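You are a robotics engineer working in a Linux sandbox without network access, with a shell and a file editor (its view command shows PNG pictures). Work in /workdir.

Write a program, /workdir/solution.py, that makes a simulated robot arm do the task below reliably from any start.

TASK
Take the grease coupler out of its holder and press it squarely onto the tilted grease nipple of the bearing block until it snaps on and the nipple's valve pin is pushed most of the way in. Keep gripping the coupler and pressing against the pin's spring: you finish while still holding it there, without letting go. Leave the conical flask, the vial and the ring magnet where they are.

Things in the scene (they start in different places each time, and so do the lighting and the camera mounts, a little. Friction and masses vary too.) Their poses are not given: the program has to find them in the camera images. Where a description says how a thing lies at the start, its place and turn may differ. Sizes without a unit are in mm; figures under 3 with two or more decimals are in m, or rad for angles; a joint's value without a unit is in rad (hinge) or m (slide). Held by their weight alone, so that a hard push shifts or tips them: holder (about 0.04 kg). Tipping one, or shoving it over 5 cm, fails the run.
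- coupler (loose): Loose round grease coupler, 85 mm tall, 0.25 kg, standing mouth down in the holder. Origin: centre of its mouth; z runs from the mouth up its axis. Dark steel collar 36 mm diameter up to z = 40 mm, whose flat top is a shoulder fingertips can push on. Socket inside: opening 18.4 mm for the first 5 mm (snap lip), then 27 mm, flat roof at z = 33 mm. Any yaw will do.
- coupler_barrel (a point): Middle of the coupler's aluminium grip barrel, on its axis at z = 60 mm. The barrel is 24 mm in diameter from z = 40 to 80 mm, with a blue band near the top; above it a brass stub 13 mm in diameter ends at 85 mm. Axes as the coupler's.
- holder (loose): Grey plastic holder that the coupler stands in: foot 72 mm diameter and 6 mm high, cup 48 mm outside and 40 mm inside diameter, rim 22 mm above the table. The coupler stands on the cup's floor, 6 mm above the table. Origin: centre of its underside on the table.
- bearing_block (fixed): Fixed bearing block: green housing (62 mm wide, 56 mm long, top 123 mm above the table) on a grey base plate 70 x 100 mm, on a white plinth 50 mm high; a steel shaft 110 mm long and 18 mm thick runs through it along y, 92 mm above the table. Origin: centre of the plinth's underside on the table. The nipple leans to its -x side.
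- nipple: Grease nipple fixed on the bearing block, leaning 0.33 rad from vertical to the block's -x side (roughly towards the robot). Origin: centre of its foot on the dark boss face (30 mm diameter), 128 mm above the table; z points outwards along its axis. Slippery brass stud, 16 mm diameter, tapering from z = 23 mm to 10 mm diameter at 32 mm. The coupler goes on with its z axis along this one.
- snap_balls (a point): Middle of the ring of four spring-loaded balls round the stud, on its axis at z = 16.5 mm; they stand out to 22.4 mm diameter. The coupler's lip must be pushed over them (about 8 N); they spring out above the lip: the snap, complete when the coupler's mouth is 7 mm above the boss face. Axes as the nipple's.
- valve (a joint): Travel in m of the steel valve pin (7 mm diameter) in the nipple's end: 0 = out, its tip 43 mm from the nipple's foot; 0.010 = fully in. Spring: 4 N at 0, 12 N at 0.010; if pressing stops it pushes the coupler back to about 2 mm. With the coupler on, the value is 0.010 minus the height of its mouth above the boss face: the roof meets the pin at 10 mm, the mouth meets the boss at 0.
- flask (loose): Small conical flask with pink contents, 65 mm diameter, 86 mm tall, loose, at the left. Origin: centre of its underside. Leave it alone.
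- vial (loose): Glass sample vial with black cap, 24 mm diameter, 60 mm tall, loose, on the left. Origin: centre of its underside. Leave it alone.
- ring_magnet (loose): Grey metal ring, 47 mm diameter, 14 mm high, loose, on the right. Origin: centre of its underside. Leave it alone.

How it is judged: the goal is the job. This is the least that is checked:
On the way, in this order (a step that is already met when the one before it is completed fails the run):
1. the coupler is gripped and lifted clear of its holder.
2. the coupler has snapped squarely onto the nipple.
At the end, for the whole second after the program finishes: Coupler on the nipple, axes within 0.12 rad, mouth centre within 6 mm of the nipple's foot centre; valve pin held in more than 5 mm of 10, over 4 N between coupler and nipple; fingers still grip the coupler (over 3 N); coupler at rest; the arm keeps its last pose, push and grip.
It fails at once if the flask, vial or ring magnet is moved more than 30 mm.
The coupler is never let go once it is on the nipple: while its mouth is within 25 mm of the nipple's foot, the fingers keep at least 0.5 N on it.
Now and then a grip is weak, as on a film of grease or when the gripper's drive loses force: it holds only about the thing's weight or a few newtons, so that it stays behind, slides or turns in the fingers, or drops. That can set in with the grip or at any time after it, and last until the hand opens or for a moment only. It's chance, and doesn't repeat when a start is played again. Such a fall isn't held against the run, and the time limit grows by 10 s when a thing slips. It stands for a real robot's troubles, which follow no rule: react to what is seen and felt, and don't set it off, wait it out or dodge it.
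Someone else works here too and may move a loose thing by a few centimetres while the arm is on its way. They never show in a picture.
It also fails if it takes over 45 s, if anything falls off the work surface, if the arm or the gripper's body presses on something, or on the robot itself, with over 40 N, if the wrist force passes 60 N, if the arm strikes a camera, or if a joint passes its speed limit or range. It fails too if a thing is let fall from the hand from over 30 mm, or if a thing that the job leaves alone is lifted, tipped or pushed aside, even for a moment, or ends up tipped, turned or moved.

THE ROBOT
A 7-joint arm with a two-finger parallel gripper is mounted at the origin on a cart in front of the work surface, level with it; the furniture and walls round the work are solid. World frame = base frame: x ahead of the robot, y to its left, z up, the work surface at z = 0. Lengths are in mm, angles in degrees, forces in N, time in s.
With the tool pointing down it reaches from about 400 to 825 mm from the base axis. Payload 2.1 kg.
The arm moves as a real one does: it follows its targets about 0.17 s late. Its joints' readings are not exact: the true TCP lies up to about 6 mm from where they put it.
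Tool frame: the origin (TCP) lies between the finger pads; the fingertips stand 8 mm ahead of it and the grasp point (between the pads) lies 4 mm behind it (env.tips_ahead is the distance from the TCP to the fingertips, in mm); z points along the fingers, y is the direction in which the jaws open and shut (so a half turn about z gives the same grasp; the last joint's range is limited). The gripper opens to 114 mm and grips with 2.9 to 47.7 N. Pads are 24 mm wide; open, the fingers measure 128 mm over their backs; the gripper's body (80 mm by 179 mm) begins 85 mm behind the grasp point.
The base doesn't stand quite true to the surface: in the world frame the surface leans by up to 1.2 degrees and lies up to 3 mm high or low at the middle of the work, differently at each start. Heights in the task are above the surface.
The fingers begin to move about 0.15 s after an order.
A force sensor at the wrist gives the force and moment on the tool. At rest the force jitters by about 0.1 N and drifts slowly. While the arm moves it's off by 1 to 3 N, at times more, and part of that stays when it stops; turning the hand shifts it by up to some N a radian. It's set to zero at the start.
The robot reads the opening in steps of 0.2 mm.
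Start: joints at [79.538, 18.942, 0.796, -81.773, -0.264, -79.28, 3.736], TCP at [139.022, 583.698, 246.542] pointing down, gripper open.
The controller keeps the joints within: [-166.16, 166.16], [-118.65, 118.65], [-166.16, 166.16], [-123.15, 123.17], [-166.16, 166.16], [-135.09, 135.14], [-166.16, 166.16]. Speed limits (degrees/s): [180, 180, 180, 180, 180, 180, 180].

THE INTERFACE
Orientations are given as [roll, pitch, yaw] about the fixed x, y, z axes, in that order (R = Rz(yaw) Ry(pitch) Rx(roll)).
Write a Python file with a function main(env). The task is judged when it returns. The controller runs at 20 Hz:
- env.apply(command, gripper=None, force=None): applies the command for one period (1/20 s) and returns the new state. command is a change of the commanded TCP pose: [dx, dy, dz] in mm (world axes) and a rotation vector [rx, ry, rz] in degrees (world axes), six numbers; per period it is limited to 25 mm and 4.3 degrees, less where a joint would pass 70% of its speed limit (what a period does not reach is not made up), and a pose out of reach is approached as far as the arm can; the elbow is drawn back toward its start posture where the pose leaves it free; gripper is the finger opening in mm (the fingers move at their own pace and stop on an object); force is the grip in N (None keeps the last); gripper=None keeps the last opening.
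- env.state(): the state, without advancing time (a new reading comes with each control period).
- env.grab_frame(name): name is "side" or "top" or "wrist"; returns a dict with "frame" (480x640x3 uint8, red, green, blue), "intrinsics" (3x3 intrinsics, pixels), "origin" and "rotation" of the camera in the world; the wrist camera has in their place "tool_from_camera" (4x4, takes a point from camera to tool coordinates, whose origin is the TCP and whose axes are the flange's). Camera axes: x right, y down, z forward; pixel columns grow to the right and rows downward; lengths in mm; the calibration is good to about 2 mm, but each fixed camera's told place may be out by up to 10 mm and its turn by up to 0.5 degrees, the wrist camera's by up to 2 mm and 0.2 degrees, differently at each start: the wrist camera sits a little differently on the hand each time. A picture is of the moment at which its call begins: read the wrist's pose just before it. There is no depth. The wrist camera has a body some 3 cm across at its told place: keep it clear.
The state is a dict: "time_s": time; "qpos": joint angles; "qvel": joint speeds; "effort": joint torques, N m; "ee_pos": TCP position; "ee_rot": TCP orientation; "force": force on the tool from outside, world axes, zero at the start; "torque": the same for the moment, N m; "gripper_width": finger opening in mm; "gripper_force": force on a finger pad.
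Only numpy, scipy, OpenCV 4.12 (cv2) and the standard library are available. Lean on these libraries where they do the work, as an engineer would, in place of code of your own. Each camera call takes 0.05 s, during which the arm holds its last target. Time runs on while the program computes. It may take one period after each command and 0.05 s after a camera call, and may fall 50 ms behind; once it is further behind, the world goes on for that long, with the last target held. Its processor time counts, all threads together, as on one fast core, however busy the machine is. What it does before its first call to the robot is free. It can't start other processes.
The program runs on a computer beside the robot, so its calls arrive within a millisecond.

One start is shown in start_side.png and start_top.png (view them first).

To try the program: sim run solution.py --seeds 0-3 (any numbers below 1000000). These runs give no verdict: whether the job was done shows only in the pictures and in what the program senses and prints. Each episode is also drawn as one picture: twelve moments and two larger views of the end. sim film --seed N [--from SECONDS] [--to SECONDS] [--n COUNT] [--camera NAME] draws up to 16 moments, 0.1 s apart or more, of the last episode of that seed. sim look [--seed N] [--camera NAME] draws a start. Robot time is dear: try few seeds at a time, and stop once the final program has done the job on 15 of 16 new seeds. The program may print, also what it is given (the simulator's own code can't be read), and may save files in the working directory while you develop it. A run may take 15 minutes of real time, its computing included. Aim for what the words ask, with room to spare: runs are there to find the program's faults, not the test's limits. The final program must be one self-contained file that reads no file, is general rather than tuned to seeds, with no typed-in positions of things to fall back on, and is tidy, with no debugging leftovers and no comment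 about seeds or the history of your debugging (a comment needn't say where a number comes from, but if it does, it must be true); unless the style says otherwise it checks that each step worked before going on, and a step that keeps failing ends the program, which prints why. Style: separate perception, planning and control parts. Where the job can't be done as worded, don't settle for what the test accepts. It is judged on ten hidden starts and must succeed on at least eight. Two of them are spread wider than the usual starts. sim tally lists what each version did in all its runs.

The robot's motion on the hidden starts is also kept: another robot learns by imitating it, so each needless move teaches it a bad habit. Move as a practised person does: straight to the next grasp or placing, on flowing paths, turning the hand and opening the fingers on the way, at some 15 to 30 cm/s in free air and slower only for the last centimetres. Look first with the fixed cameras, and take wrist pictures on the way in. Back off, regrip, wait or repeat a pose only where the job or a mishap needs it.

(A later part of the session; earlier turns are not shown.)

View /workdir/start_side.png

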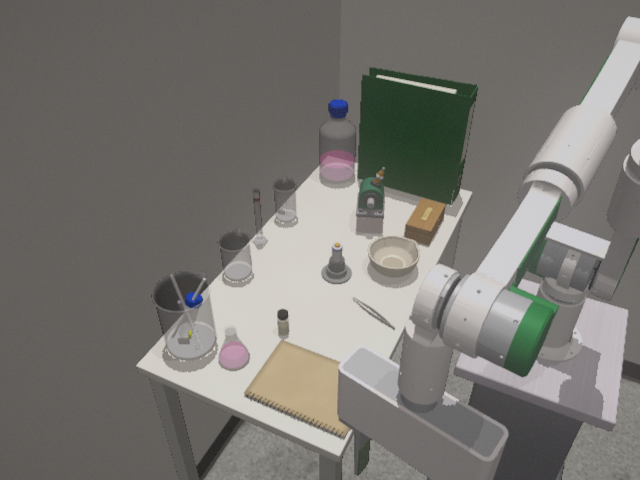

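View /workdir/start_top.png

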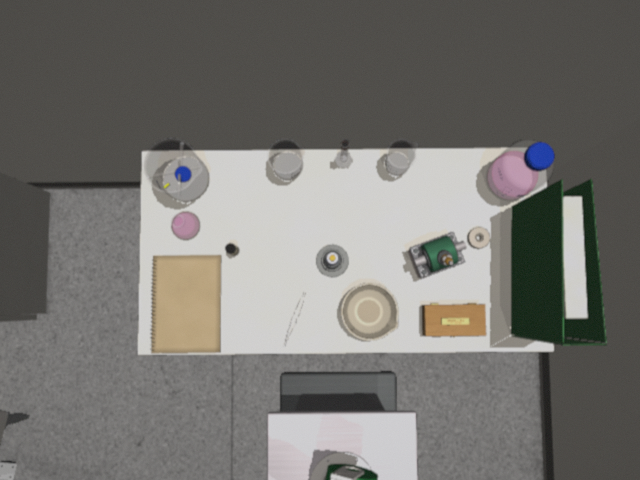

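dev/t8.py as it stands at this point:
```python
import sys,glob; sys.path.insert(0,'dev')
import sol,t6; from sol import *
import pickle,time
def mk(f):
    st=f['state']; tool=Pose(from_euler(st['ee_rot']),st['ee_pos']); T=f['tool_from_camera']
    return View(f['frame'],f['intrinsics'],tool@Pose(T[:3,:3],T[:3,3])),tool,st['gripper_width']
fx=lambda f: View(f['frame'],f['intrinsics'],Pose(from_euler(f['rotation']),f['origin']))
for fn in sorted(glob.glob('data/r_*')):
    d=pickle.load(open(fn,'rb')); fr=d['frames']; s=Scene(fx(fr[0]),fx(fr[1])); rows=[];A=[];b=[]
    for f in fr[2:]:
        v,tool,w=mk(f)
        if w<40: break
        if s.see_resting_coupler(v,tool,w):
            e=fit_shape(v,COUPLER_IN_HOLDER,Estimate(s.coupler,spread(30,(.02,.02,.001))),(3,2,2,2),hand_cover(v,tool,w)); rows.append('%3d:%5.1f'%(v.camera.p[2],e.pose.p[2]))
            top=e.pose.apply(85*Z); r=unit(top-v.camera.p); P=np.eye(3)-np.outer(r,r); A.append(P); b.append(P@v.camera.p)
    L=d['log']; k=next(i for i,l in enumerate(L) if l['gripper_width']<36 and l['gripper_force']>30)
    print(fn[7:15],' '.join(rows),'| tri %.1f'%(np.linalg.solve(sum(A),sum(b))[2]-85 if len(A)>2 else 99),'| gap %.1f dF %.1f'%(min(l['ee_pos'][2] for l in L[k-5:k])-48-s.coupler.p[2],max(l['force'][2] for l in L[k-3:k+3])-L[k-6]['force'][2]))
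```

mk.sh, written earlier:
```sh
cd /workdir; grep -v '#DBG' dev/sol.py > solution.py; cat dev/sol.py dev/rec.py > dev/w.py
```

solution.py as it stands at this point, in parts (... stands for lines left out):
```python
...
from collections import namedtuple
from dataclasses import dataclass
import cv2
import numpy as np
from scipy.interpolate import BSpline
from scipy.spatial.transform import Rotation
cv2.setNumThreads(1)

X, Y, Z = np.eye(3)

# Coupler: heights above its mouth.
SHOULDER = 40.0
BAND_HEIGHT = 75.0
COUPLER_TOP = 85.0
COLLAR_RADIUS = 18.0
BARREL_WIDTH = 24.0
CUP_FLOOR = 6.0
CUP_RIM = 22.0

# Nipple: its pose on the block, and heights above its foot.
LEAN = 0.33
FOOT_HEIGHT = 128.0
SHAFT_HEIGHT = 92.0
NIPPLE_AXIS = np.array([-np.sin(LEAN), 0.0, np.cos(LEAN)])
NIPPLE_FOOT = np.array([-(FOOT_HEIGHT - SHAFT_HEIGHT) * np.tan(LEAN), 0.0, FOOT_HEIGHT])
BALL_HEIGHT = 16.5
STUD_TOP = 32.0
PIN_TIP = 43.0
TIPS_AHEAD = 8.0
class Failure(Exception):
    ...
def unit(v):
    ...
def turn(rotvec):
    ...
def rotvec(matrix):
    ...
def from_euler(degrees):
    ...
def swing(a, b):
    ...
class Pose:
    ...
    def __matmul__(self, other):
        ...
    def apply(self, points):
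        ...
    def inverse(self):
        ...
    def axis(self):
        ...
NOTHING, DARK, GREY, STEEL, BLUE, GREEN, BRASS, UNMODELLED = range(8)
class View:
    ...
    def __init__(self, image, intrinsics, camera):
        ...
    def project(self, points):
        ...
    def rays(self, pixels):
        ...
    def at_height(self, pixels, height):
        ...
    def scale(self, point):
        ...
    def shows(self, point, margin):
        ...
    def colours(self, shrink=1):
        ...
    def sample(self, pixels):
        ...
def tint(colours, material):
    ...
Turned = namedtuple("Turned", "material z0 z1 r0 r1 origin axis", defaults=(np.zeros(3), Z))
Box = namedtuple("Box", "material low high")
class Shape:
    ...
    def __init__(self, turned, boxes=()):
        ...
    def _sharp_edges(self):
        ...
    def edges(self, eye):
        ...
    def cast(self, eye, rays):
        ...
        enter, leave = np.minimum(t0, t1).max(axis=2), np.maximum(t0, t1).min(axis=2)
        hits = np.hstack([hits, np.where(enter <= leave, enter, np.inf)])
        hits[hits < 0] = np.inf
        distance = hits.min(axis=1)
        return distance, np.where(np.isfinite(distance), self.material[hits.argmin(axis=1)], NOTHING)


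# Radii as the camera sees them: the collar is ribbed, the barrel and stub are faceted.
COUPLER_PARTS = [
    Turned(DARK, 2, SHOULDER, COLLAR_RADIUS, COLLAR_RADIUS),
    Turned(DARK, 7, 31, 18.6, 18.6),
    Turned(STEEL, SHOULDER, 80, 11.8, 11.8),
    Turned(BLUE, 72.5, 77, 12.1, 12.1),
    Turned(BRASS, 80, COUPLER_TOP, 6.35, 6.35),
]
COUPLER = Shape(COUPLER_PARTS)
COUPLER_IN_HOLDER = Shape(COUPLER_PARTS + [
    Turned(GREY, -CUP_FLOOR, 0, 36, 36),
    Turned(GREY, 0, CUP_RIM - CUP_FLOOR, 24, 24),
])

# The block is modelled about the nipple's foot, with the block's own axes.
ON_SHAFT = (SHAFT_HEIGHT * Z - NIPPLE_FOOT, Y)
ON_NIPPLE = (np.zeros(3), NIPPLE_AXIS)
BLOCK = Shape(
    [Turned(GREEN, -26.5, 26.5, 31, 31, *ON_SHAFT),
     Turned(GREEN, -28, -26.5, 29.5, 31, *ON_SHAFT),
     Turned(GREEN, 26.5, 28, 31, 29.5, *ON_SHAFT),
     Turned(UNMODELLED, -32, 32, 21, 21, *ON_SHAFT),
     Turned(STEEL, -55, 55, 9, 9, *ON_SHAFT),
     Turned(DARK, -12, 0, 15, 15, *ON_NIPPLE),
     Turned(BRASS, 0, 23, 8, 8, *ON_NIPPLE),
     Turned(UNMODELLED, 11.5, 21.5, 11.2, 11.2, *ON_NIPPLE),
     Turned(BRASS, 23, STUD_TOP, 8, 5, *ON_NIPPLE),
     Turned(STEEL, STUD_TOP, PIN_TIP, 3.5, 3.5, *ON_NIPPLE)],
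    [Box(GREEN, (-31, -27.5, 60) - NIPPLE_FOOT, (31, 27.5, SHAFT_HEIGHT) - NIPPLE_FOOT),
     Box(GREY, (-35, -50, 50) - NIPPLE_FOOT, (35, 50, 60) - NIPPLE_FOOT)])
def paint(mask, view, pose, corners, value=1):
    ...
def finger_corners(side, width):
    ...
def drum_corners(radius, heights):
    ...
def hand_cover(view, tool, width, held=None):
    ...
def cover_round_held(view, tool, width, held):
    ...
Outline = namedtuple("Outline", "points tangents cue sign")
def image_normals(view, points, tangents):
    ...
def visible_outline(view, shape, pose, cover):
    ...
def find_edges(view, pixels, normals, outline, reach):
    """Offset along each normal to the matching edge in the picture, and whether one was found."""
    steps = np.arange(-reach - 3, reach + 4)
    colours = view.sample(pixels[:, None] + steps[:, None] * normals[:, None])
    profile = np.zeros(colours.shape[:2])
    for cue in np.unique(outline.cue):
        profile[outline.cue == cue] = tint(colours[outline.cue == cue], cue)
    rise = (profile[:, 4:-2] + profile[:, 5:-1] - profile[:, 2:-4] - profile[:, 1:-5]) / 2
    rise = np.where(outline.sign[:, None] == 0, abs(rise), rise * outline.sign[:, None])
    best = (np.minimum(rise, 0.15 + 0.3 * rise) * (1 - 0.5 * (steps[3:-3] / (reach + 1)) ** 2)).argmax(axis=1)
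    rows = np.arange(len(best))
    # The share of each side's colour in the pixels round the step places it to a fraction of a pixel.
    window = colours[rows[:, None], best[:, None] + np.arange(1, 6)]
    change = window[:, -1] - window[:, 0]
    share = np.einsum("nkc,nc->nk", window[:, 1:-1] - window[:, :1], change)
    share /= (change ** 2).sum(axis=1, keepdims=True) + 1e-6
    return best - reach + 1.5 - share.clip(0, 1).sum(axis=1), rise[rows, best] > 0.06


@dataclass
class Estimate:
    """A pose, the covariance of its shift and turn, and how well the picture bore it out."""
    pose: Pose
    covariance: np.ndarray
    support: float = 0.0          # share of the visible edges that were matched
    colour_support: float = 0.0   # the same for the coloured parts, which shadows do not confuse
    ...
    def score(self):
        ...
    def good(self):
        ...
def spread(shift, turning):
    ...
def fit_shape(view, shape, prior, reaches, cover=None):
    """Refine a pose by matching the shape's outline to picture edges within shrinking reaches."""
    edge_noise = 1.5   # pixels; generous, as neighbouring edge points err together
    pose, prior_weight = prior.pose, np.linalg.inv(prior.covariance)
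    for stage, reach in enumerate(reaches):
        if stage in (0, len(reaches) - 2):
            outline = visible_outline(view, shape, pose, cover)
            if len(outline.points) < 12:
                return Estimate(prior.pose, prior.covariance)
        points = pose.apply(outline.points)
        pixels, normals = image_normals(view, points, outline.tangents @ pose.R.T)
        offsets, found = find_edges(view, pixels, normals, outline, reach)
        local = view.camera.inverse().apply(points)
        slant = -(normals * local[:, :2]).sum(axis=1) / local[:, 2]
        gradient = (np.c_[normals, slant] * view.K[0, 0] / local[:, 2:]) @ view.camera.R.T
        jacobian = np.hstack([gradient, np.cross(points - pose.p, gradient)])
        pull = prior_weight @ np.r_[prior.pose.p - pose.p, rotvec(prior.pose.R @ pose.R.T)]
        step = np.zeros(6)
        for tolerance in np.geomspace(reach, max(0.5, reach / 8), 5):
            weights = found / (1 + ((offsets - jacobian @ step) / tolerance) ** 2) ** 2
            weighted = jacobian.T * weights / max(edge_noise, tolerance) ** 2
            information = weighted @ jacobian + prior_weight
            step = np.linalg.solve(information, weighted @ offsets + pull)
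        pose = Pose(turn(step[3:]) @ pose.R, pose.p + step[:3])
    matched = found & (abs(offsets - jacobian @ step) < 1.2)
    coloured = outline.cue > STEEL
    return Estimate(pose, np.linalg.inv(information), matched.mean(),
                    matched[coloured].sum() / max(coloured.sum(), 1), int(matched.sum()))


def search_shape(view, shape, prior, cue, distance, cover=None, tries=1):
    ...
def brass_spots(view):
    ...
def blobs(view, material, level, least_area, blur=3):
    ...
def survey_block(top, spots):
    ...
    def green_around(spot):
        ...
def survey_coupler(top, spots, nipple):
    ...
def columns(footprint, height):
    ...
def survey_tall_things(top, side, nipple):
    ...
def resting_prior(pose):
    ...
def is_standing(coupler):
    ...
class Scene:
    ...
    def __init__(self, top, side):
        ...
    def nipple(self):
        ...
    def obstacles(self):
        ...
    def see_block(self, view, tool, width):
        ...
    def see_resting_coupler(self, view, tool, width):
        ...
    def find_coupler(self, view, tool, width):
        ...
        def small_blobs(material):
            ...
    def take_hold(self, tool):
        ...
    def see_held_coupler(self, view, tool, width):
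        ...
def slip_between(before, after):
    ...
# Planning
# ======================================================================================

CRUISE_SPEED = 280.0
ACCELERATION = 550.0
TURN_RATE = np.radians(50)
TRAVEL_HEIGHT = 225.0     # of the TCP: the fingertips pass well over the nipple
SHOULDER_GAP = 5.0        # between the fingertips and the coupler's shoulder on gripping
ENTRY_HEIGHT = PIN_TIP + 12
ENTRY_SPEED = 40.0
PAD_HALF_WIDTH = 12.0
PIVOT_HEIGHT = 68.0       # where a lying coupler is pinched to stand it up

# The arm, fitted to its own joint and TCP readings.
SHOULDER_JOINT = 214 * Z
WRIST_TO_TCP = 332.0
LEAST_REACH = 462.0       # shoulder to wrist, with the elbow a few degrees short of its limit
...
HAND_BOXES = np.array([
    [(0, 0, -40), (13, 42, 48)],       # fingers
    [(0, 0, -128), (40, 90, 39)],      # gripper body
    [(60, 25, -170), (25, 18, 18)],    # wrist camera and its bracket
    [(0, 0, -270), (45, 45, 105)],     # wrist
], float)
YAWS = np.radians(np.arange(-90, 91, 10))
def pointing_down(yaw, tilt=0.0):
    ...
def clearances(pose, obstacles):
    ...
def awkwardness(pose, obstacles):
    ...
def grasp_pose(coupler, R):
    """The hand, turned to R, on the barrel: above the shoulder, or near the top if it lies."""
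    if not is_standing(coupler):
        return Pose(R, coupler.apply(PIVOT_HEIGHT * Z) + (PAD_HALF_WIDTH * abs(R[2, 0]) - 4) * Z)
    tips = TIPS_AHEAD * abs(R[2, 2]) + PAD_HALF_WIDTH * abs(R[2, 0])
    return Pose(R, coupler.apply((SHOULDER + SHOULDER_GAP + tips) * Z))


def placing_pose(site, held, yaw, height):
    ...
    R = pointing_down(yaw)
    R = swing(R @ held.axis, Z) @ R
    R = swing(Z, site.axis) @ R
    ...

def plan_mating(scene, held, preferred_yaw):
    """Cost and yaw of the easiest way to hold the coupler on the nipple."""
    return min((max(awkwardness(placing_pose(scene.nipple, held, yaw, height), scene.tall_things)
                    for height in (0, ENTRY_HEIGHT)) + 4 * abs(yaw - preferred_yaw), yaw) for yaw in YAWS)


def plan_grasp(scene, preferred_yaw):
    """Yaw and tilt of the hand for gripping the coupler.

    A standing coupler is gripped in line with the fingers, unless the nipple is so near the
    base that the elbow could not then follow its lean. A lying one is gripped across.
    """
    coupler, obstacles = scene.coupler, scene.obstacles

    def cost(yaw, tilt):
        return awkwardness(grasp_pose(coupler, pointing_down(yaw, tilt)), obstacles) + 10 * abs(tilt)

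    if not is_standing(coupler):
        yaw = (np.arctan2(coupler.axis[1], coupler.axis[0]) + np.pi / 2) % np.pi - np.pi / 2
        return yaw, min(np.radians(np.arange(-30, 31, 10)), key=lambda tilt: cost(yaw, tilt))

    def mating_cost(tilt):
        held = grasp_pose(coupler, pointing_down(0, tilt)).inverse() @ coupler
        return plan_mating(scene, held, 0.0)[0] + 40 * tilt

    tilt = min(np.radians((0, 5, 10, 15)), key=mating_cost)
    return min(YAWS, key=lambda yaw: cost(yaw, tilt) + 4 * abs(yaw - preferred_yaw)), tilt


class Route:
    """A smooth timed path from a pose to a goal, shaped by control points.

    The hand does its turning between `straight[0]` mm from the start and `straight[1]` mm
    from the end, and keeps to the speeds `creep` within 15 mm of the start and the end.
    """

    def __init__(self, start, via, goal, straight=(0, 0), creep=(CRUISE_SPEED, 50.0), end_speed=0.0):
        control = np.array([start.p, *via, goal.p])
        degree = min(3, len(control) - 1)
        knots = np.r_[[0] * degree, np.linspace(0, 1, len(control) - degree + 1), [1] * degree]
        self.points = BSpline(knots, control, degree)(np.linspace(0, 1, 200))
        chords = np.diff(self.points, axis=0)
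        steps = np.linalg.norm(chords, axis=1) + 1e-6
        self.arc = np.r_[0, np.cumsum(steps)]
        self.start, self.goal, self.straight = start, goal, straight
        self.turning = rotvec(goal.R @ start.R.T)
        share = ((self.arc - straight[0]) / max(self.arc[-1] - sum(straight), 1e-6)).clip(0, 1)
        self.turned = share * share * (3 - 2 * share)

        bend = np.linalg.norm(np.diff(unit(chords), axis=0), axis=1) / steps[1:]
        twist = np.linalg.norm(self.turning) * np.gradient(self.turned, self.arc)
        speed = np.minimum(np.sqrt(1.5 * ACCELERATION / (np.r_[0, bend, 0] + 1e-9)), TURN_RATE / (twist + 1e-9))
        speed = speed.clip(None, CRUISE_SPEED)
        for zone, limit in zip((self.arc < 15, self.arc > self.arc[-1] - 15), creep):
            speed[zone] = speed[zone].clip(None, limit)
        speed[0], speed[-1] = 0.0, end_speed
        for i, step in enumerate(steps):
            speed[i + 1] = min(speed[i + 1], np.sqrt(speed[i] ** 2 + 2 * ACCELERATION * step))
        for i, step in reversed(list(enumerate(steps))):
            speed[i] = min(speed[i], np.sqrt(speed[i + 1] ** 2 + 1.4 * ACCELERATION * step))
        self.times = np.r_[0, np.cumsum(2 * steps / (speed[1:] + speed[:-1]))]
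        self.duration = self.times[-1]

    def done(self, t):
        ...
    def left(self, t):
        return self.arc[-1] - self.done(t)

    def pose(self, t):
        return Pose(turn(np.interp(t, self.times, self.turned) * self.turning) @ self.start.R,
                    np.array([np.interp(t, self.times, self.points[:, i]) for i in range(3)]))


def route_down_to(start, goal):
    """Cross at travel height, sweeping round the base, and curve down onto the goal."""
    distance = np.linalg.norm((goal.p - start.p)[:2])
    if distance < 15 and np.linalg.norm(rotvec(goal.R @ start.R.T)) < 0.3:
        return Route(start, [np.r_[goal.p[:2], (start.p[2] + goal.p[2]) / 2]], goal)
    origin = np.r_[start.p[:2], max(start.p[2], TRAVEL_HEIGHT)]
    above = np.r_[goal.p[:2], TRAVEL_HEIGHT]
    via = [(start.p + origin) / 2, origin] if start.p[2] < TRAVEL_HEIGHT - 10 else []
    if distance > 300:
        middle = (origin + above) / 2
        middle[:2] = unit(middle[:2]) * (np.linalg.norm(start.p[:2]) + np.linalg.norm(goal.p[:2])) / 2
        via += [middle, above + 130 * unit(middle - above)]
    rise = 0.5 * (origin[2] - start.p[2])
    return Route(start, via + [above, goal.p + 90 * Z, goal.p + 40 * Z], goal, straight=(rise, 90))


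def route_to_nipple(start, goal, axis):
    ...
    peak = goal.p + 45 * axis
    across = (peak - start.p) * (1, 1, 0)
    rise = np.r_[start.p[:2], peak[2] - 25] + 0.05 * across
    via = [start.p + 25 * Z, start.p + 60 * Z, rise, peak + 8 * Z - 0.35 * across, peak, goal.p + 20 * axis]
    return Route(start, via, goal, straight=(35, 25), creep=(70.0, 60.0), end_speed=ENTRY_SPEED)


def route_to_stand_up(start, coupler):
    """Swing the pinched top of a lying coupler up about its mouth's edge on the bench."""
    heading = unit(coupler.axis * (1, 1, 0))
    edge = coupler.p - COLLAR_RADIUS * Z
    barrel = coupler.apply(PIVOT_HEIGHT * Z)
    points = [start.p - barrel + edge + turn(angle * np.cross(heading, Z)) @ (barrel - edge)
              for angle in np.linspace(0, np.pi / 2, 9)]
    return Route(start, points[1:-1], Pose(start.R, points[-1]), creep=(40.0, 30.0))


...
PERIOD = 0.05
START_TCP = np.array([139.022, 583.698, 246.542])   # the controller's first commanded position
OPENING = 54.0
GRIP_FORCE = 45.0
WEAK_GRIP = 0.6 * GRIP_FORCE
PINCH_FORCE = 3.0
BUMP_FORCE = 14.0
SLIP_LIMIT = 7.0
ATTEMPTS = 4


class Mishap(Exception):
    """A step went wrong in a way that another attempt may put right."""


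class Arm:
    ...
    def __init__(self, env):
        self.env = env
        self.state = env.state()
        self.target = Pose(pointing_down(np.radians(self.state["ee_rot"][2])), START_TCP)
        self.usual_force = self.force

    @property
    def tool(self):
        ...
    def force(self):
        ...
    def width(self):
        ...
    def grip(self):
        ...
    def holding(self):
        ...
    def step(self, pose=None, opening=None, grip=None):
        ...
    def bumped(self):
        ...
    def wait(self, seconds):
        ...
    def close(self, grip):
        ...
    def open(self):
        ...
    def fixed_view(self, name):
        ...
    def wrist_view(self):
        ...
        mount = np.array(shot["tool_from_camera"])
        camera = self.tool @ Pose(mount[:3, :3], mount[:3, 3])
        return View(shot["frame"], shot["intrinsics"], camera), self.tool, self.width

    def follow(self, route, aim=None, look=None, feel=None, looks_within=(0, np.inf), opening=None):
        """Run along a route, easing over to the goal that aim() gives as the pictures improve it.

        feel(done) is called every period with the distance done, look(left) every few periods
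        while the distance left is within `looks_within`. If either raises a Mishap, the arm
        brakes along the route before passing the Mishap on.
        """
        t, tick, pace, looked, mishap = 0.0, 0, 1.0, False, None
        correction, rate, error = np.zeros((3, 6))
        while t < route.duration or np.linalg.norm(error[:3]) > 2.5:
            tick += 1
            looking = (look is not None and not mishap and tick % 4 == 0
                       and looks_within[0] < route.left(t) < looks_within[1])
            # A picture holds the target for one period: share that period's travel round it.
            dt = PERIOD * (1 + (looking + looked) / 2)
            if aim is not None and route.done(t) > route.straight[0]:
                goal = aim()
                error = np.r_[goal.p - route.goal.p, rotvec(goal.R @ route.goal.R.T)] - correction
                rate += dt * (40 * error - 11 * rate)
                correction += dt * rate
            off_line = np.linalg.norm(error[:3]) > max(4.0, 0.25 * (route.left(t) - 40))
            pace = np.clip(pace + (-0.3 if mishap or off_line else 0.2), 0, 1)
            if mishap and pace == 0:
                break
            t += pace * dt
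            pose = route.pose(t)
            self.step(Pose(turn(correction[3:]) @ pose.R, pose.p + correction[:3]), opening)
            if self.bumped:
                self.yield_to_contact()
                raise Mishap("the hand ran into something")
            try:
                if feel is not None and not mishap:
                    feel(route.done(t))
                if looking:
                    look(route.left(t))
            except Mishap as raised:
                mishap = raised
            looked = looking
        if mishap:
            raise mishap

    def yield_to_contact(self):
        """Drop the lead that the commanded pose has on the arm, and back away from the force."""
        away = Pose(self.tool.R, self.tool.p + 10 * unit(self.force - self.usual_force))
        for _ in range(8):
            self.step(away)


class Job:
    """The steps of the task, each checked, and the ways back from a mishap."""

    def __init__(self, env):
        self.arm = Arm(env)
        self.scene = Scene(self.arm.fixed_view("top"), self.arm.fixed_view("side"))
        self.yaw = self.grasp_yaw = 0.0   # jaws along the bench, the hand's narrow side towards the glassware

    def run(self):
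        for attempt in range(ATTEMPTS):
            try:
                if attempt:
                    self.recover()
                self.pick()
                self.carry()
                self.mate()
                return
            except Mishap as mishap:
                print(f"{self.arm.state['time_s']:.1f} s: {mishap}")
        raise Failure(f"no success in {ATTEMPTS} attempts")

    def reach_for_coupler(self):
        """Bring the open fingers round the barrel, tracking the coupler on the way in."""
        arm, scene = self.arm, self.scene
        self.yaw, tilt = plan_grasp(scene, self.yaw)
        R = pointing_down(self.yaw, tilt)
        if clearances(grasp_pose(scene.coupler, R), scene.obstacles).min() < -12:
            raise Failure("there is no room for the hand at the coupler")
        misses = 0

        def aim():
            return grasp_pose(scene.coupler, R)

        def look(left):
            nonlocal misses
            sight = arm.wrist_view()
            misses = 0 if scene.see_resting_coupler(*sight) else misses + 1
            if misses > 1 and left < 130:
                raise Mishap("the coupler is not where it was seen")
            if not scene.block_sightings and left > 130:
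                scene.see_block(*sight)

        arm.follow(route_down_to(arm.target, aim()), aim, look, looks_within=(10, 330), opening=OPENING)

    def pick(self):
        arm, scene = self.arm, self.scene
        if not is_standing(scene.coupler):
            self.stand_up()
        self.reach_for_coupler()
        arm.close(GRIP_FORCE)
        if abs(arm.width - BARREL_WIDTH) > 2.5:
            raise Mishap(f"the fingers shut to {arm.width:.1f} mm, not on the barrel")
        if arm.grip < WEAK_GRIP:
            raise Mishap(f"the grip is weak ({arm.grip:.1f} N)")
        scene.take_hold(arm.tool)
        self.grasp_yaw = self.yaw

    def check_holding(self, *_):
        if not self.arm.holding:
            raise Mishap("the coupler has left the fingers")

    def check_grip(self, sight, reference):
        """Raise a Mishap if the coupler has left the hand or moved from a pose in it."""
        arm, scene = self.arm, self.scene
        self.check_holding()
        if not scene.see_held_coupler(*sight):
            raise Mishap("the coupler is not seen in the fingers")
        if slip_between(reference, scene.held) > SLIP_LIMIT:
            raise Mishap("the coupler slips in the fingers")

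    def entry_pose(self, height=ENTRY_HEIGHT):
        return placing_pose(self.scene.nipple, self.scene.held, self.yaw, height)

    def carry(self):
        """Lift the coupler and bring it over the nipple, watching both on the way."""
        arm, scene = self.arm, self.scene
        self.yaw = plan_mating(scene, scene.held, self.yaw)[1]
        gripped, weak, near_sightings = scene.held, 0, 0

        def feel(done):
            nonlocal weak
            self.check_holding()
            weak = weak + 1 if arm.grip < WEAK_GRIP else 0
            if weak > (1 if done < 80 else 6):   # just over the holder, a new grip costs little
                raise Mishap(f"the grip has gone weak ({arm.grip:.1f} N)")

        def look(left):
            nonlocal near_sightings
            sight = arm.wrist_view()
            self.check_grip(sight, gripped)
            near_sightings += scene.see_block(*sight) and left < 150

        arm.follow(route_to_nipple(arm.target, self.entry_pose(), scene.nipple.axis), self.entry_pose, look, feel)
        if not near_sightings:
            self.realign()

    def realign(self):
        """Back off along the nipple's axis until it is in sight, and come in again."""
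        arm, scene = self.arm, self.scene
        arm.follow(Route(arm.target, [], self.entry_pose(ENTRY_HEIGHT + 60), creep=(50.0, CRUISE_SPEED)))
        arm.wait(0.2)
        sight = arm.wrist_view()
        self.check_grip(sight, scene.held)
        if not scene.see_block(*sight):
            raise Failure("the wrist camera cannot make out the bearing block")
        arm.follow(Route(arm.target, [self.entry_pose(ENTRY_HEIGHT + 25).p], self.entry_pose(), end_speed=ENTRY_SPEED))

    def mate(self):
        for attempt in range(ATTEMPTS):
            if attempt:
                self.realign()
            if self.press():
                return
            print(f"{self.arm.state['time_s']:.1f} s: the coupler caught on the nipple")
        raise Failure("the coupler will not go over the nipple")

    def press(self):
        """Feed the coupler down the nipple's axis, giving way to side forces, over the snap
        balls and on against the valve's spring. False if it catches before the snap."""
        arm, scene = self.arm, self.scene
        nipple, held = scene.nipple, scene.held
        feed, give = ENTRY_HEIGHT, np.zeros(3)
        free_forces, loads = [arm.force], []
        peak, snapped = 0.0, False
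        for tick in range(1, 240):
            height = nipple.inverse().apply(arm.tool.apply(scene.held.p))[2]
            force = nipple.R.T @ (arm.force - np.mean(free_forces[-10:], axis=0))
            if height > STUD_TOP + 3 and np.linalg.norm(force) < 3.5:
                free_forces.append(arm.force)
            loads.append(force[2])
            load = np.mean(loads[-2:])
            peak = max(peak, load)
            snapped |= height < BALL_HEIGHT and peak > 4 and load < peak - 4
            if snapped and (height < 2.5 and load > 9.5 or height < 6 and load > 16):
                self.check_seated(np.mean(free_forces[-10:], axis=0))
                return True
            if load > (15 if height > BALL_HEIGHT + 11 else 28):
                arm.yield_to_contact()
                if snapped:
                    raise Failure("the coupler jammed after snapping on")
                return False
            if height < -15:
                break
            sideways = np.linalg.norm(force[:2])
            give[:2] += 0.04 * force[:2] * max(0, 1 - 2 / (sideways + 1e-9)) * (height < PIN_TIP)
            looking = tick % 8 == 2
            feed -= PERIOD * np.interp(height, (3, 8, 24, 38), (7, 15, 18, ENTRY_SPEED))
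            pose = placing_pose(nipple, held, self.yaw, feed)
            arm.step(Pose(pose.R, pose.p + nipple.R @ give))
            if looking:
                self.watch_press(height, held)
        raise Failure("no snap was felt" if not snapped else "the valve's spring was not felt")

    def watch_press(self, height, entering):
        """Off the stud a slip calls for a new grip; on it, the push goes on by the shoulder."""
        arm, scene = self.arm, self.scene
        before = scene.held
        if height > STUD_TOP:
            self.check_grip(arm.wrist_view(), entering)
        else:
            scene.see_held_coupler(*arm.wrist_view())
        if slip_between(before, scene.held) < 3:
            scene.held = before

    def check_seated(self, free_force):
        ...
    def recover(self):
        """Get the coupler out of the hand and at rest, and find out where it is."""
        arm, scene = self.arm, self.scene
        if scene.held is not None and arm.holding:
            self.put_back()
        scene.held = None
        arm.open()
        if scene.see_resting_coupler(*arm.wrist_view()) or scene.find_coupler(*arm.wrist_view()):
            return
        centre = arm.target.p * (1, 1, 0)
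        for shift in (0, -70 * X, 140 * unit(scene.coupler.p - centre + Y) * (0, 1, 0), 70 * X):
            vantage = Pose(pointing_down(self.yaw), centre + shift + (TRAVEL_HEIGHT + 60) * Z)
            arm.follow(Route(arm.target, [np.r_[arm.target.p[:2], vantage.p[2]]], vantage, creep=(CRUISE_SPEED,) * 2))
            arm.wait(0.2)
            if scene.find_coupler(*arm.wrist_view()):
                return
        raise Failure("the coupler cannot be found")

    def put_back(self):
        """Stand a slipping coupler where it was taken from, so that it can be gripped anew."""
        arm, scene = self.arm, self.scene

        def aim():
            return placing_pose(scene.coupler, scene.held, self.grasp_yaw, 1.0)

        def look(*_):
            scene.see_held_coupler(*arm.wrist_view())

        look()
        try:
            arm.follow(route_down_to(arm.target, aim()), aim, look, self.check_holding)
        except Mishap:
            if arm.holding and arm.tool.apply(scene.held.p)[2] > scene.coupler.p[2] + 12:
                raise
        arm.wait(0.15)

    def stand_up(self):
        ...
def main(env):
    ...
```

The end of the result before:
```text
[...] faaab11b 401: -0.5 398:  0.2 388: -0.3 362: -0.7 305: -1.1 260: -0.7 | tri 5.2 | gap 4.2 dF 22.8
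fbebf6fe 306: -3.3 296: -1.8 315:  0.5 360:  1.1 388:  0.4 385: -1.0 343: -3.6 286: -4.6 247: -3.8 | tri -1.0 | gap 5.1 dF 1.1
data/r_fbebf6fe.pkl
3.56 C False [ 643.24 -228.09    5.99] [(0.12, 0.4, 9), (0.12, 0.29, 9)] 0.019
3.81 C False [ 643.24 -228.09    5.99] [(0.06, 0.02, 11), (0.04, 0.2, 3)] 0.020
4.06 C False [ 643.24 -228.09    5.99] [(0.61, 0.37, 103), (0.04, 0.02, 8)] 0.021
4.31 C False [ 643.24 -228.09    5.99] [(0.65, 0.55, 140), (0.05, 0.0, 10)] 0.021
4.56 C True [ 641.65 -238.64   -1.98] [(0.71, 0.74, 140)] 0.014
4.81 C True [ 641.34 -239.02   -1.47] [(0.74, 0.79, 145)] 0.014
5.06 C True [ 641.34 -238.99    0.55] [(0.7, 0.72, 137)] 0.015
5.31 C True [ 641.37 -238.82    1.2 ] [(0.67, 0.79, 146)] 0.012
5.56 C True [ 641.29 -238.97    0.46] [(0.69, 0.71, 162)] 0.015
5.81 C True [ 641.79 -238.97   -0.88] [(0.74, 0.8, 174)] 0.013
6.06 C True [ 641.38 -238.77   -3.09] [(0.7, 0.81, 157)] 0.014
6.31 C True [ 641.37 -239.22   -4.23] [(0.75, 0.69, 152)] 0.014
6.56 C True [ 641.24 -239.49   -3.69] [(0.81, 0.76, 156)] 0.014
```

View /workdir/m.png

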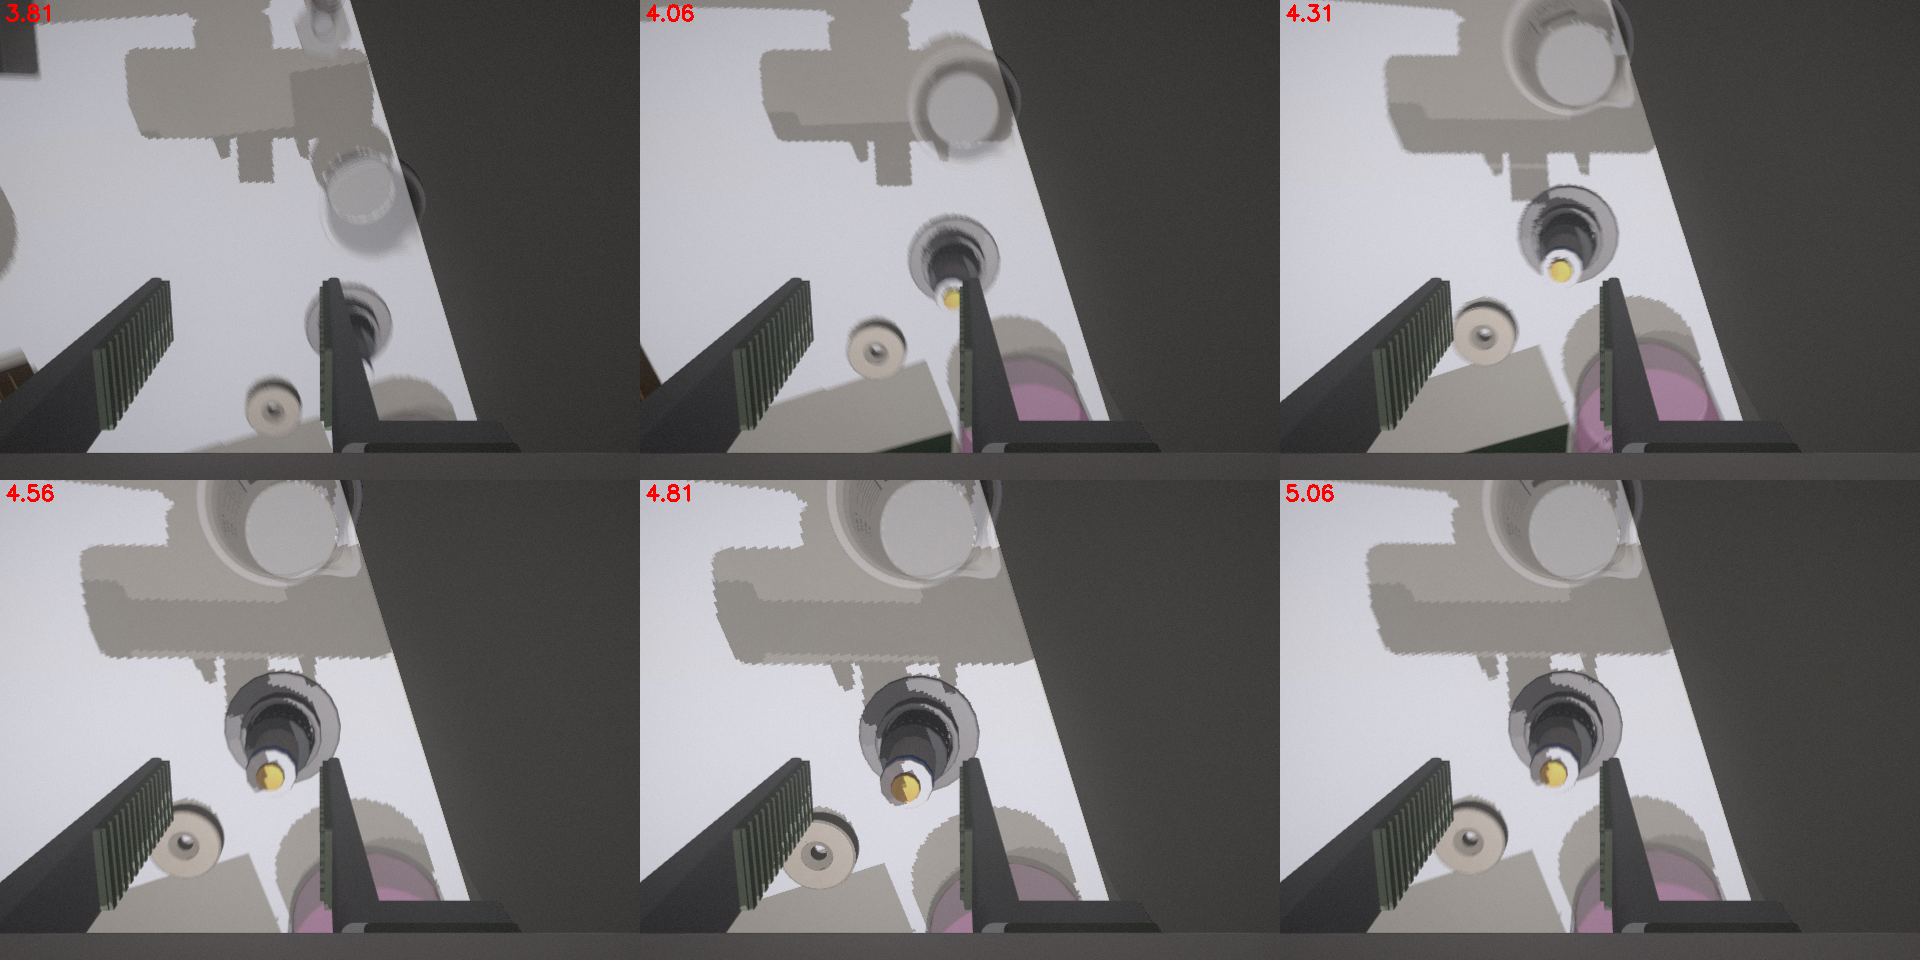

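```bash
cd /workdir; python3 - <<'E'
s=open('dev/sol.py').read()
def rep(a,b):
    global s
    assert s.count(a)==1,(a,s.count(a)); s=s.replace(a,b)
def span(a,b,new):
    global s
    i=s.index(a); j=s.index(b,i); s=s[:i]+new+s[j:]
span("# Radii as the camera sees","# The block is modelled",'''# Radii as they show in pictures: the collar is ribbed, and facets trim the round parts a little.
COUPLER_PARTS = [
    Turned(DARK, 2, SHOULDER, 17.7, 17.7),
    Turned(DARK, 7, 31, 18.3, 18.3),
    Turned(STEEL, SHOULDER, BARREL_TOP, 11.6, 11.6),
    Turned(BLUE, 72.5, 77, 11.9, 11.9),
    Turned(BRASS, BARREL_TOP, COUPLER_TOP, 6.25, 6.25),
]
COUPLER = Shape(COUPLER_PARTS)
COUPLER_IN_HOLDER = Shape(COUPLER_PARTS + [
    Turned(GREY, -CUP_FLOOR, 0, 35.6, 35.6),
    Turned(GREY, 0, CUP_RIM - CUP_FLOOR, 23.7, 23.7),
])

''')
rep("COUPLER_TOP = 85.0\n","BARREL_TOP = 80.0\nCOUPLER_TOP = 85.0\n")
rep("coloured = outline.cue > STEEL","coloured = outline.cue >= GREEN")
rep("the same for the coloured parts, which shadows do not confuse","the same for green and brass, which shadows do not confuse")
rep("SHOULDER_GAP = 5.0 ","SHOULDER_GAP = 6.0 ")
rep("(PAD_HALF_WIDTH * abs(R[2, 0]) - 4) * Z","(PAD_HALF_WIDTH * abs(R[2, 0]) - 3) * Z")
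span("def plan_grasp(","class Route:",'''def plan_grasp(scene, preferred_yaw):
    """Yaw and tilt of the hand for gripping the coupler.

    A standing coupler is gripped in line with the fingers, unless the nipple is so near the
    base that the elbow could not then follow its lean. A lying one is gripped across.
    """
    coupler, obstacles = scene.coupler, scene.obstacles

    def pose(yaw, tilt):
        return grasp_pose(coupler, pointing_down(yaw, tilt))

    def mating_cost(tilt):
        return plan_mating(scene, pose(0, tilt).inverse() @ coupler, 0.0)[0] + 40 * tilt

    if is_standing(coupler):
        tilt = min(np.radians((0, 5, 10, 15)), key=mating_cost)
        choices, least_gap = [(yaw, tilt) for yaw in YAWS], -15
    else:
        yaw = (np.arctan2(coupler.axis[1], coupler.axis[0]) + np.pi / 2) % np.pi - np.pi / 2
        choices, least_gap = [(yaw, tilt) for tilt in np.radians(np.arange(-40, 41, 10))], 3
    # For a standing coupler the gap allowed is negative: the survey's outlines err on the large side.
    choices = [choice for choice in choices if clearances(pose(*choice), obstacles).min() > least_gap]
    if not choices:
        raise Failure("there is no room for the hand at the coupler")
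    return min(choices, key=lambda choice: awkwardness(pose(*choice), obstacles)
               + 4 * abs(choice[0] - preferred_yaw) + 10 * abs(choice[1]))


''')
rep("creep=(CRUISE_SPEED, 50.0), end_speed=0.0):","creep=(CRUISE_SPEED, 50.0),\n                 cruise=CRUISE_SPEED, end_speed=0.0):")
rep("speed = speed.clip(None, CRUISE_SPEED)","speed = speed.clip(None, cruise)")
span("def route_down_to(","def route_to_stand_up",'''def route_down_to(start, goal, level=TRAVEL_HEIGHT, cruise=CRUISE_SPEED):
    """Cross at a level, sweeping round the base, and curve down onto the goal."""
    distance, height = np.linalg.norm((goal.p - start.p)[:2]), start.p[2] - goal.p[2]
    aligned = distance < 12 and np.linalg.norm(rotvec(goal.R @ start.R.T)) < 0.3
    if aligned or (distance < 50 and height > 70):
        via = [goal.p + share * height * Z for share in (0.85, 0.5)]
        return Route(start, via, goal, straight=(0, height / 2), cruise=cruise)
    rise = max(0.0, level - start.p[2])
    origin, above = start.p + rise * Z, np.r_[goal.p[:2], level]
    via = [start.p + rise / 2 * Z, origin] if rise > 5 else []
    if distance > 300:
        middle = (origin + above) / 2
        middle[:2] = unit(middle[:2]) * (np.linalg.norm(start.p[:2]) + np.linalg.norm(goal.p[:2])) / 2
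        via += [middle, above + 130 * unit(middle - above)]
    drop = level - goal.p[2]
    via += [above, goal.p + 0.55 * drop * Z, goal.p + 0.25 * drop * Z]
    return Route(start, via, goal, straight=(rise / 2, drop / 2), cruise=cruise)


def route_to_nipple(start, goal, axis):
    """Lift straight out of the holder, arc over, and come down the nipple's axis."""
    peak = goal.p + 45 * axis
    across = (peak - start.p) * (1, 1, 0)
    rise = peak[2] - 25 - start.p[2]
    via = [peak + 8 * Z - 0.35 * across, peak, goal.p + 20 * axis]
    if rise > 5:
        via = [start.p + 0.13 * rise * Z, start.p + 0.32 * rise * Z, start.p + rise * Z + 0.05 * across] + via
    return Route(start, via, goal, straight=(max(0.0, 0.18 * rise), 25), creep=(70.0, 60.0), end_speed=ENTRY_SPEED)


''')
span("class Job:","    def realign(",'''class Job:
    """The steps of the task, each checked, and the ways back from a mishap."""

    def __init__(self, env):
        self.arm = Arm(env)
        self.scene = Scene(self.arm.fixed_view("top"), self.arm.fixed_view("side"))
        self.grasp_yaw = self.mating_yaw = 0.0   # jaws along the bench, clear of the glassware behind
        self.gripped = None                      # the coupler's pose in the hand when it was gripped

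    def run(self):
        for attempt in range(ATTEMPTS):
            try:
                if not self.grip_is_sound():
                    if attempt:
                        self.recover()
                    self.pick()
                self.carry()
                self.mate()
                return
            except Mishap as mishap:
                self.note(mishap)
        raise Failure(f"no success in {ATTEMPTS} attempts")

    def note(self, message):
        print(f"{self.arm.state['time_s']:.1f} s: {message}")

    def reach_for_coupler(self):
        """Bring the open fingers round the barrel, tracking the coupler on the way in."""
        arm, scene = self.arm, self.scene
        self.grasp_yaw, tilt = plan_grasp(scene, self.grasp_yaw)
        misses = 0

        def aim():
            return grasp_pose(scene.coupler, pointing_down(self.grasp_yaw, tilt))

        def look(left):
            nonlocal misses
            sight = arm.wrist_view()
            misses = 0 if scene.see_resting_coupler(*sight) else misses + 1
            print('pick',round(arm.state['time_s'],2),misses,scene.coupler.p.round(1)) #DBG
            if misses > 1 and left < 110:
                raise Mishap("the coupler is not where it was seen")
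            if not scene.block_sightings and left > 130:
                scene.see_block(*sight)

        route = route_down_to(arm.target, aim(), cruise=CRUISE_SPEED if is_standing(scene.coupler) else 120.0)
        arm.follow(route, aim, look, looks_within=(10, 330), opening=OPENING)

    def pick(self):
        arm, scene = self.arm, self.scene
        if not is_standing(scene.coupler):
            self.stand_up()
        self.reach_for_coupler()
        arm.close(GRIP_FORCE)
        print('grip',np.degrees(self.grasp_yaw),(arm.tool.inverse() @ scene.coupler).p.round(1),arm.width,arm.grip,(arm.force-arm.usual_force).round(1)) #DBG
        if abs(arm.width - BARREL_WIDTH) > 2.5:
            raise Mishap(f"the fingers shut to {arm.width:.1f} mm, not on the barrel")
        if arm.grip < WEAK_GRIP:
            raise Mishap(f"the grip is weak ({arm.grip:.1f} N)")
        scene.take_hold(arm.tool)
        self.gripped = scene.held

    def grip_is_sound(self):
        """True if the coupler is held with full force, just as it was gripped."""
        arm, scene = self.arm, self.scene
        return (scene.held is not None and arm.holding and arm.grip > WEAK_GRIP
                and scene.see_held_coupler(*arm.wrist_view())
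                and slip_between(self.gripped, scene.held) < SLIP_LIMIT)

    def check_holding(self, *_):
        if not self.arm.holding:
            raise Mishap("the coupler has left the fingers")

    def check_grip(self, sight, at_nipple):
        """Raise a Mishap if the coupler has slipped. At the nipple, going on is safer than going
        back, so a slip is put up with while the pads still have a fair hold on the barrel."""
        scene = self.scene
        self.check_holding()
        if not scene.see_held_coupler(*sight):
            raise Mishap("the coupler is not seen in the fingers")
        print('held',round(self.arm.state['time_s'],2),scene.held.p.round(1),np.degrees(scene.held.axis[:2]).round(1),scene.block.pose.p.round(1),scene.block_sightings,scene.dbg,round(self.arm.width,1),round(self.arm.grip,1)) #DBG
        fair_hold = scene.held.p[2] < BARREL_TOP - 4 and scene.held.axis @ self.gripped.axis > np.cos(0.15)
        if slip_between(self.gripped, scene.held) > SLIP_LIMIT and not (at_nipple and fair_hold):
            raise Mishap("the coupler slips in the fingers")

    def entry_pose(self, height=ENTRY_HEIGHT):
        return placing_pose(self.scene.nipple, self.scene.held, self.mating_yaw, height)

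    def carry(self):
        """Lift the coupler and bring it over the nipple, watching both on the way."""
        arm, scene = self.arm, self.scene
        self.mating_yaw = plan_mating(scene, scene.held, self.grasp_yaw)[1]
        route = route_to_nipple(arm.target, self.entry_pose(), scene.nipple.axis)
        weak_periods, near_sightings = 0, 0

        def feel(left):
            nonlocal weak_periods
            self.check_holding()
            weak_periods = weak_periods + 1 if arm.grip < (WEAK_GRIP if left > NEAR_NIPPLE else 4.0) else 0
            if weak_periods > 1:
                raise Mishap(f"the grip has gone weak ({arm.grip:.1f} N)")

        def look(left):
            nonlocal near_sightings
            sight = arm.wrist_view()
            self.check_grip(sight, left < NEAR_NIPPLE)
            near_sightings += scene.see_block(*sight) and left < NEAR_NIPPLE

        arm.follow(route, self.entry_pose, look, feel)
        if not near_sightings:
            self.realign()

''')
rep("self.check_grip(sight, scene.held)","self.check_grip(sight, at_nipple=True)")
rep('''            print(f"{self.arm.state['time_s']:.1f} s: the coupler caught on the nipple")''','''            self.note("the coupler caught on the nipple")''')
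rep("placing_pose(nipple, held, self.yaw, feed)","placing_pose(nipple, held, self.mating_yaw, feed)")
rep("self.watch_press(height, held)","self.watch_press(height)")
rep("def watch_press(self, height, entering):","def watch_press(self, height):")
rep("self.check_grip(arm.wrist_view(), entering)","self.check_grip(arm.wrist_view(), at_nipple=True)")
rep("feel(route.done(t))","feel(route.left(t))")
rep('''        feel(done) is called every period with the distance done, look(left) every few periods
        while the distance left is within `looks_within`. If either raises a Mishap, the arm
        brakes along the route before passing the Mishap on.''','''        feel(left) is called every period with the distance left, look(left) every few periods
        while that is within `looks_within`. If either raises a Mishap, the arm brakes along
        the route before passing the Mishap on.''')
rep("SLIP_LIMIT = 7.0\nATTEMPTS = 4","SLIP_LIMIT = 6.0\nNEAR_NIPPLE = 130.0    # of path left to the entry\nATTEMPTS = 5")
rep("pointing_down(self.yaw), centre","pointing_down(self.grasp_yaw), centre")
rep('''        look()
        try:
            arm.follow(route_down_to(arm.target, aim()), aim, look, self.check_holding)''','''        look()
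        level = max(arm.target.p[2], aim().p[2] + 60)
        if np.linalg.norm((arm.target.p - scene.nipple.p)[:2]) < 90:
            level = max(level, scene.nipple.p[2] + ENTRY_HEIGHT + 10 + np.linalg.norm(scene.held.p))
        try:
            arm.follow(route_down_to(arm.target, aim(), level), aim, look, self.check_holding)''')
rep('''                self.yield_to_contact()
                raise Mishap("the hand ran into something")''','''                self.yield_to_contact()
                self.bumps += 1
                raise (Mishap if self.bumps == 1 else Failure)("the hand ran into something")''')
rep("        self.usual_force = self.force\n","        self.usual_force = self.force\n        self.bumps = 0\n")
open('dev/sol.py','w').write(s)
E
sh dev/mk.sh; python3 dev/t8.py; OMP_NUM_THREADS=1 python3 dev/t7.py data/r_*.pkl > o2.txt; grep -c ' H ' o2.txt; grep -E 'False \[[^]]*\] \[\(|H False|\), \(.*\] \[' o2.txt | cut -c1-200; grep -A3 take o2.txt | awk 'NR%5==1||NR%5==4' | cut -c1-75
```

```text
0dc256f3 401:  1.7 397:  3.8 385:  3.9 349:  2.8 293:  2.1 253:  1.6 | tri 4.2 | gap 1.8 dF 14.8
1acdaff9 401:  7.0 396:  8.7 389:  9.5 365:  9.2 310:  8.4 266:  7.5 | tri 8.9 | gap 0.9 dF 11.5
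4157631a 401:  5.3 397:  6.7 386:  6.3 349:  6.6 293:  6.1 255:  5.5 | tri 7.3 | gap 1.7 dF 3.7
5d62446f 398:  1.1 391:  5.0 363:  4.4 305:  2.8 260:  2.3 | tri 1.9 | gap 1.7 dF 10.6
6000b45f 399:  8.4 391:  8.2 363:  6.8 306:  6.4 262:  5.9 | tri 9.6 | gap -0.3 dF 1.9
649ed756 393:  8.5 390:  9.5 378: 10.0 341:  9.7 287:  8.5 250:  8.4 | tri 10.1 | gap 1.5 dF 0.8
6ac38528 394:  5.9 391:  7.3 383:  8.2 360:  8.2 306:  7.5 261:  7.1 | tri 8.9 | gap 1.4 dF 2.6
6cad1e09 397:  1.0 387:  4.2 354:  1.6 298:  0.6 276:  1.3 253:  0.4 | tri 3.4 | gap 1.5 dF 8.3
747c7554 401: 13.3 399: 13.4 395: 13.6 375: 12.6 321: 11.9 274: 11.2 | tri 13.6 | gap 0.1 dF 0.0
7a67d176 400:  8.5 397: 10.0 389: 10.6 362:  9.7 305:  7.4 263:  6.4 | tri 7.3 | gap 0.8 dF 2.8
834d1514 400:  1.0 395:  1.6 385:  3.1 354:  1.6 297:  0.7 255:  0.5 | tri 4.3 | gap 0.9 dF 7.0
96d5df0b 397:  3.4 393:  5.0 385:  5.1 366:  4.8 315:  3.7 266:  3.0 | tri 4.3 | gap 1.4 dF 4.4
b55f1e73 402:  7.8 400:  8.0 392:  8.3 362:  7.0 301:  6.2 | tri 8.1 | gap -4.1 dF 4.3
ca71f074 399:  4.2 397:  4.1 391:  6.4 368:  6.8 312:  5.9 | tri 7.5 | gap -6.5 dF 0.8
cb2896be 401:  8.8 399: 10.0 394:  9.7 375:  9.2 323:  8.4 274:  7.5 | tri 9.5 | gap -0.0 dF 2.8
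faaab11b 401:  4.3 398:  4.7 388:  4.0 362:  3.2 305:  2.3 260:  2.3 | tri 5.8 | gap 1.3 dF 22.8
fbebf6fe 356:  0.3 306:  0.2 296:  1.6 315:  4.1 360:  5.1 388:  4.6 385:  3.4 343:  0.2 286: -1.3 247: -1.1 | tri -1.3 | gap 2.3 dF 1.1
201
7.05 C False [ 507.67 -154.96    7.48] [(0.06, 0.0, 10), (0.05, 0.0, 9)] 0.019
7.80 C False [ 507.67 -154.96    7.48] [(0.0, 0.0, 0), (0.0, 0.0, 0)] 0.016
7.85 C False [ 507.67 -154.96    7.48] [(0.0, 0.0, 0), (0.0, 0.0, 0)] 0.016
8.80 C False [ 507.67 -154.96    7.48] [(0.07, 0.0, 14), (0.01, 0.04, 2)] 0.021
9.85 C False [ 507.67 -154.96    7.48] [(0.06, 0.0, 13), (0.03, 0.0, 6)] 0.020
11.30 C False [ 507.67 -154.96    7.48] [(0.09, 0.0, 21), (0.03, 0.0, 6)] 0.021
12.75 C False [ 507.67 -154.96    7.48] [(0.0, 0.0, 0), (0.0, 0.0, 0)] 0.017
6.45 H True [ 1.46  0.94 64.79] [-0.89] [(0.64, 0.52, 67), (0.84, 0.96, 94)] [559.45 211.7  127.99] [] 0.015
5.17 H True [ 0.99  0.26 51.34] [-0.87] [(0.8, 0.84, 85), (0.76, 0.88, 81)] [503.77  44.69 128.  ] [] 0.016
7.26 C False [ 476.81 -200.43    0.56] [(0.11, 0.0, 10), (0.08, 0.0, 7)] 0.018
4.75 C False [476.81  43.15  21.87] [(0.15, 0.4, 21), (0.19, 0.2, 29)] 0.020
5.00 C False [476.81  43.15  21.87] [(0.14, 0.12, 24), (0.17, 0.24, 26)] 0.020
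5.25 C False [476.81  43.15  21.87] [(0.12, 0.19, 23), (0.13, 0.31, 23)] 0.020
5.50 C False [476.81  43.15  21.87] [(0.12, 0.23, 22), (0.12, 0.27, 24)] 0.020
5.75 C False [476.81  43.15  21.87] [(0.03, 0.0, 1), (0.13, 0.0, 5)] 0.016
take [ 1.2   1.07 50.83] [-0.3 -0. ]
5.61 C True [486.36  92.87   1.05] [(0.83, 0.92, 154)] 0.013
take [ 0.18  0.01 50.52] [ 0.77 -0.  ]
10.46 C True [488.3   93.62   1.65] [(0.72, 0.88, 133)] 0.013
11.41 H True [-0.51 -0.18 52.28] [0.92] [(0.74, 0.96, 77)] [ 529.28 -261.98
--
5.30 H True [-0.26  0.32 52.79] [0.61] [(0.86, 0.96, 92)] [568.39  54.17 12
--
4.53 H True [ 1.07  0.47 50.74] [-0.55] [(0.75, 0.96, 79)] [ 578.96 -146.52
--
5.91 H True [ 0.64 -1.17 52.68] [-0.85] [(0.87, 0.92, 94)] [497.12   8.6  1
--
5.77 H True [ 0.32  0.86 50.9 ] [-0.61] [(0.74, 0.96, 77)] [483.51 -56.46 1
--
5.25 H True [ 5.54  0.63 51.22] [-5.62] [(0.74, 0.95, 73)] [472.17  51.61 1
--
5.77 H True [ 4.41 -1.15 51.81] [-4.5] [(0.86, 0.96, 91)] [431.96 170.16 12
--
6.20 H True [ 1.14  0.76 51.57] [-1.03] [(0.85, 0.88, 88)] [559.45 211.7  1
--
9.45 H True [ 1.66  0.92 51.29] [-0.99] [(0.78, 0.92, 82)] [559.45 211.7  1
--
5.17 H True [ 0.99  0.26 51.34] [-0.87] [(0.8, 0.84, 85), (0.76, 0.88, 81)]
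--
5.31 H True [ 0.84  0.13 51.32] [-0.68] [(0.84, 0.96, 89)] [500.61  81.91 1
--
5.51 H True [ 1.08  0.49 51.67] [-0.54] [(0.88, 0.92, 94)] [597.87 186.59 1
--
5.00 H True [ 5.42 -0.65 51.18] [-5.18] [(0.71, 0.96, 75)] [465.86  77.46 1
Traceback (most recent call last):
  File "/workdir/dev/t7.py", line 25, in <module>
    tiles.append(np.hstack([K,T[1],T[len(T)//2],T[-1]]))
                              ~^^^
IndexError: list index out of range
```

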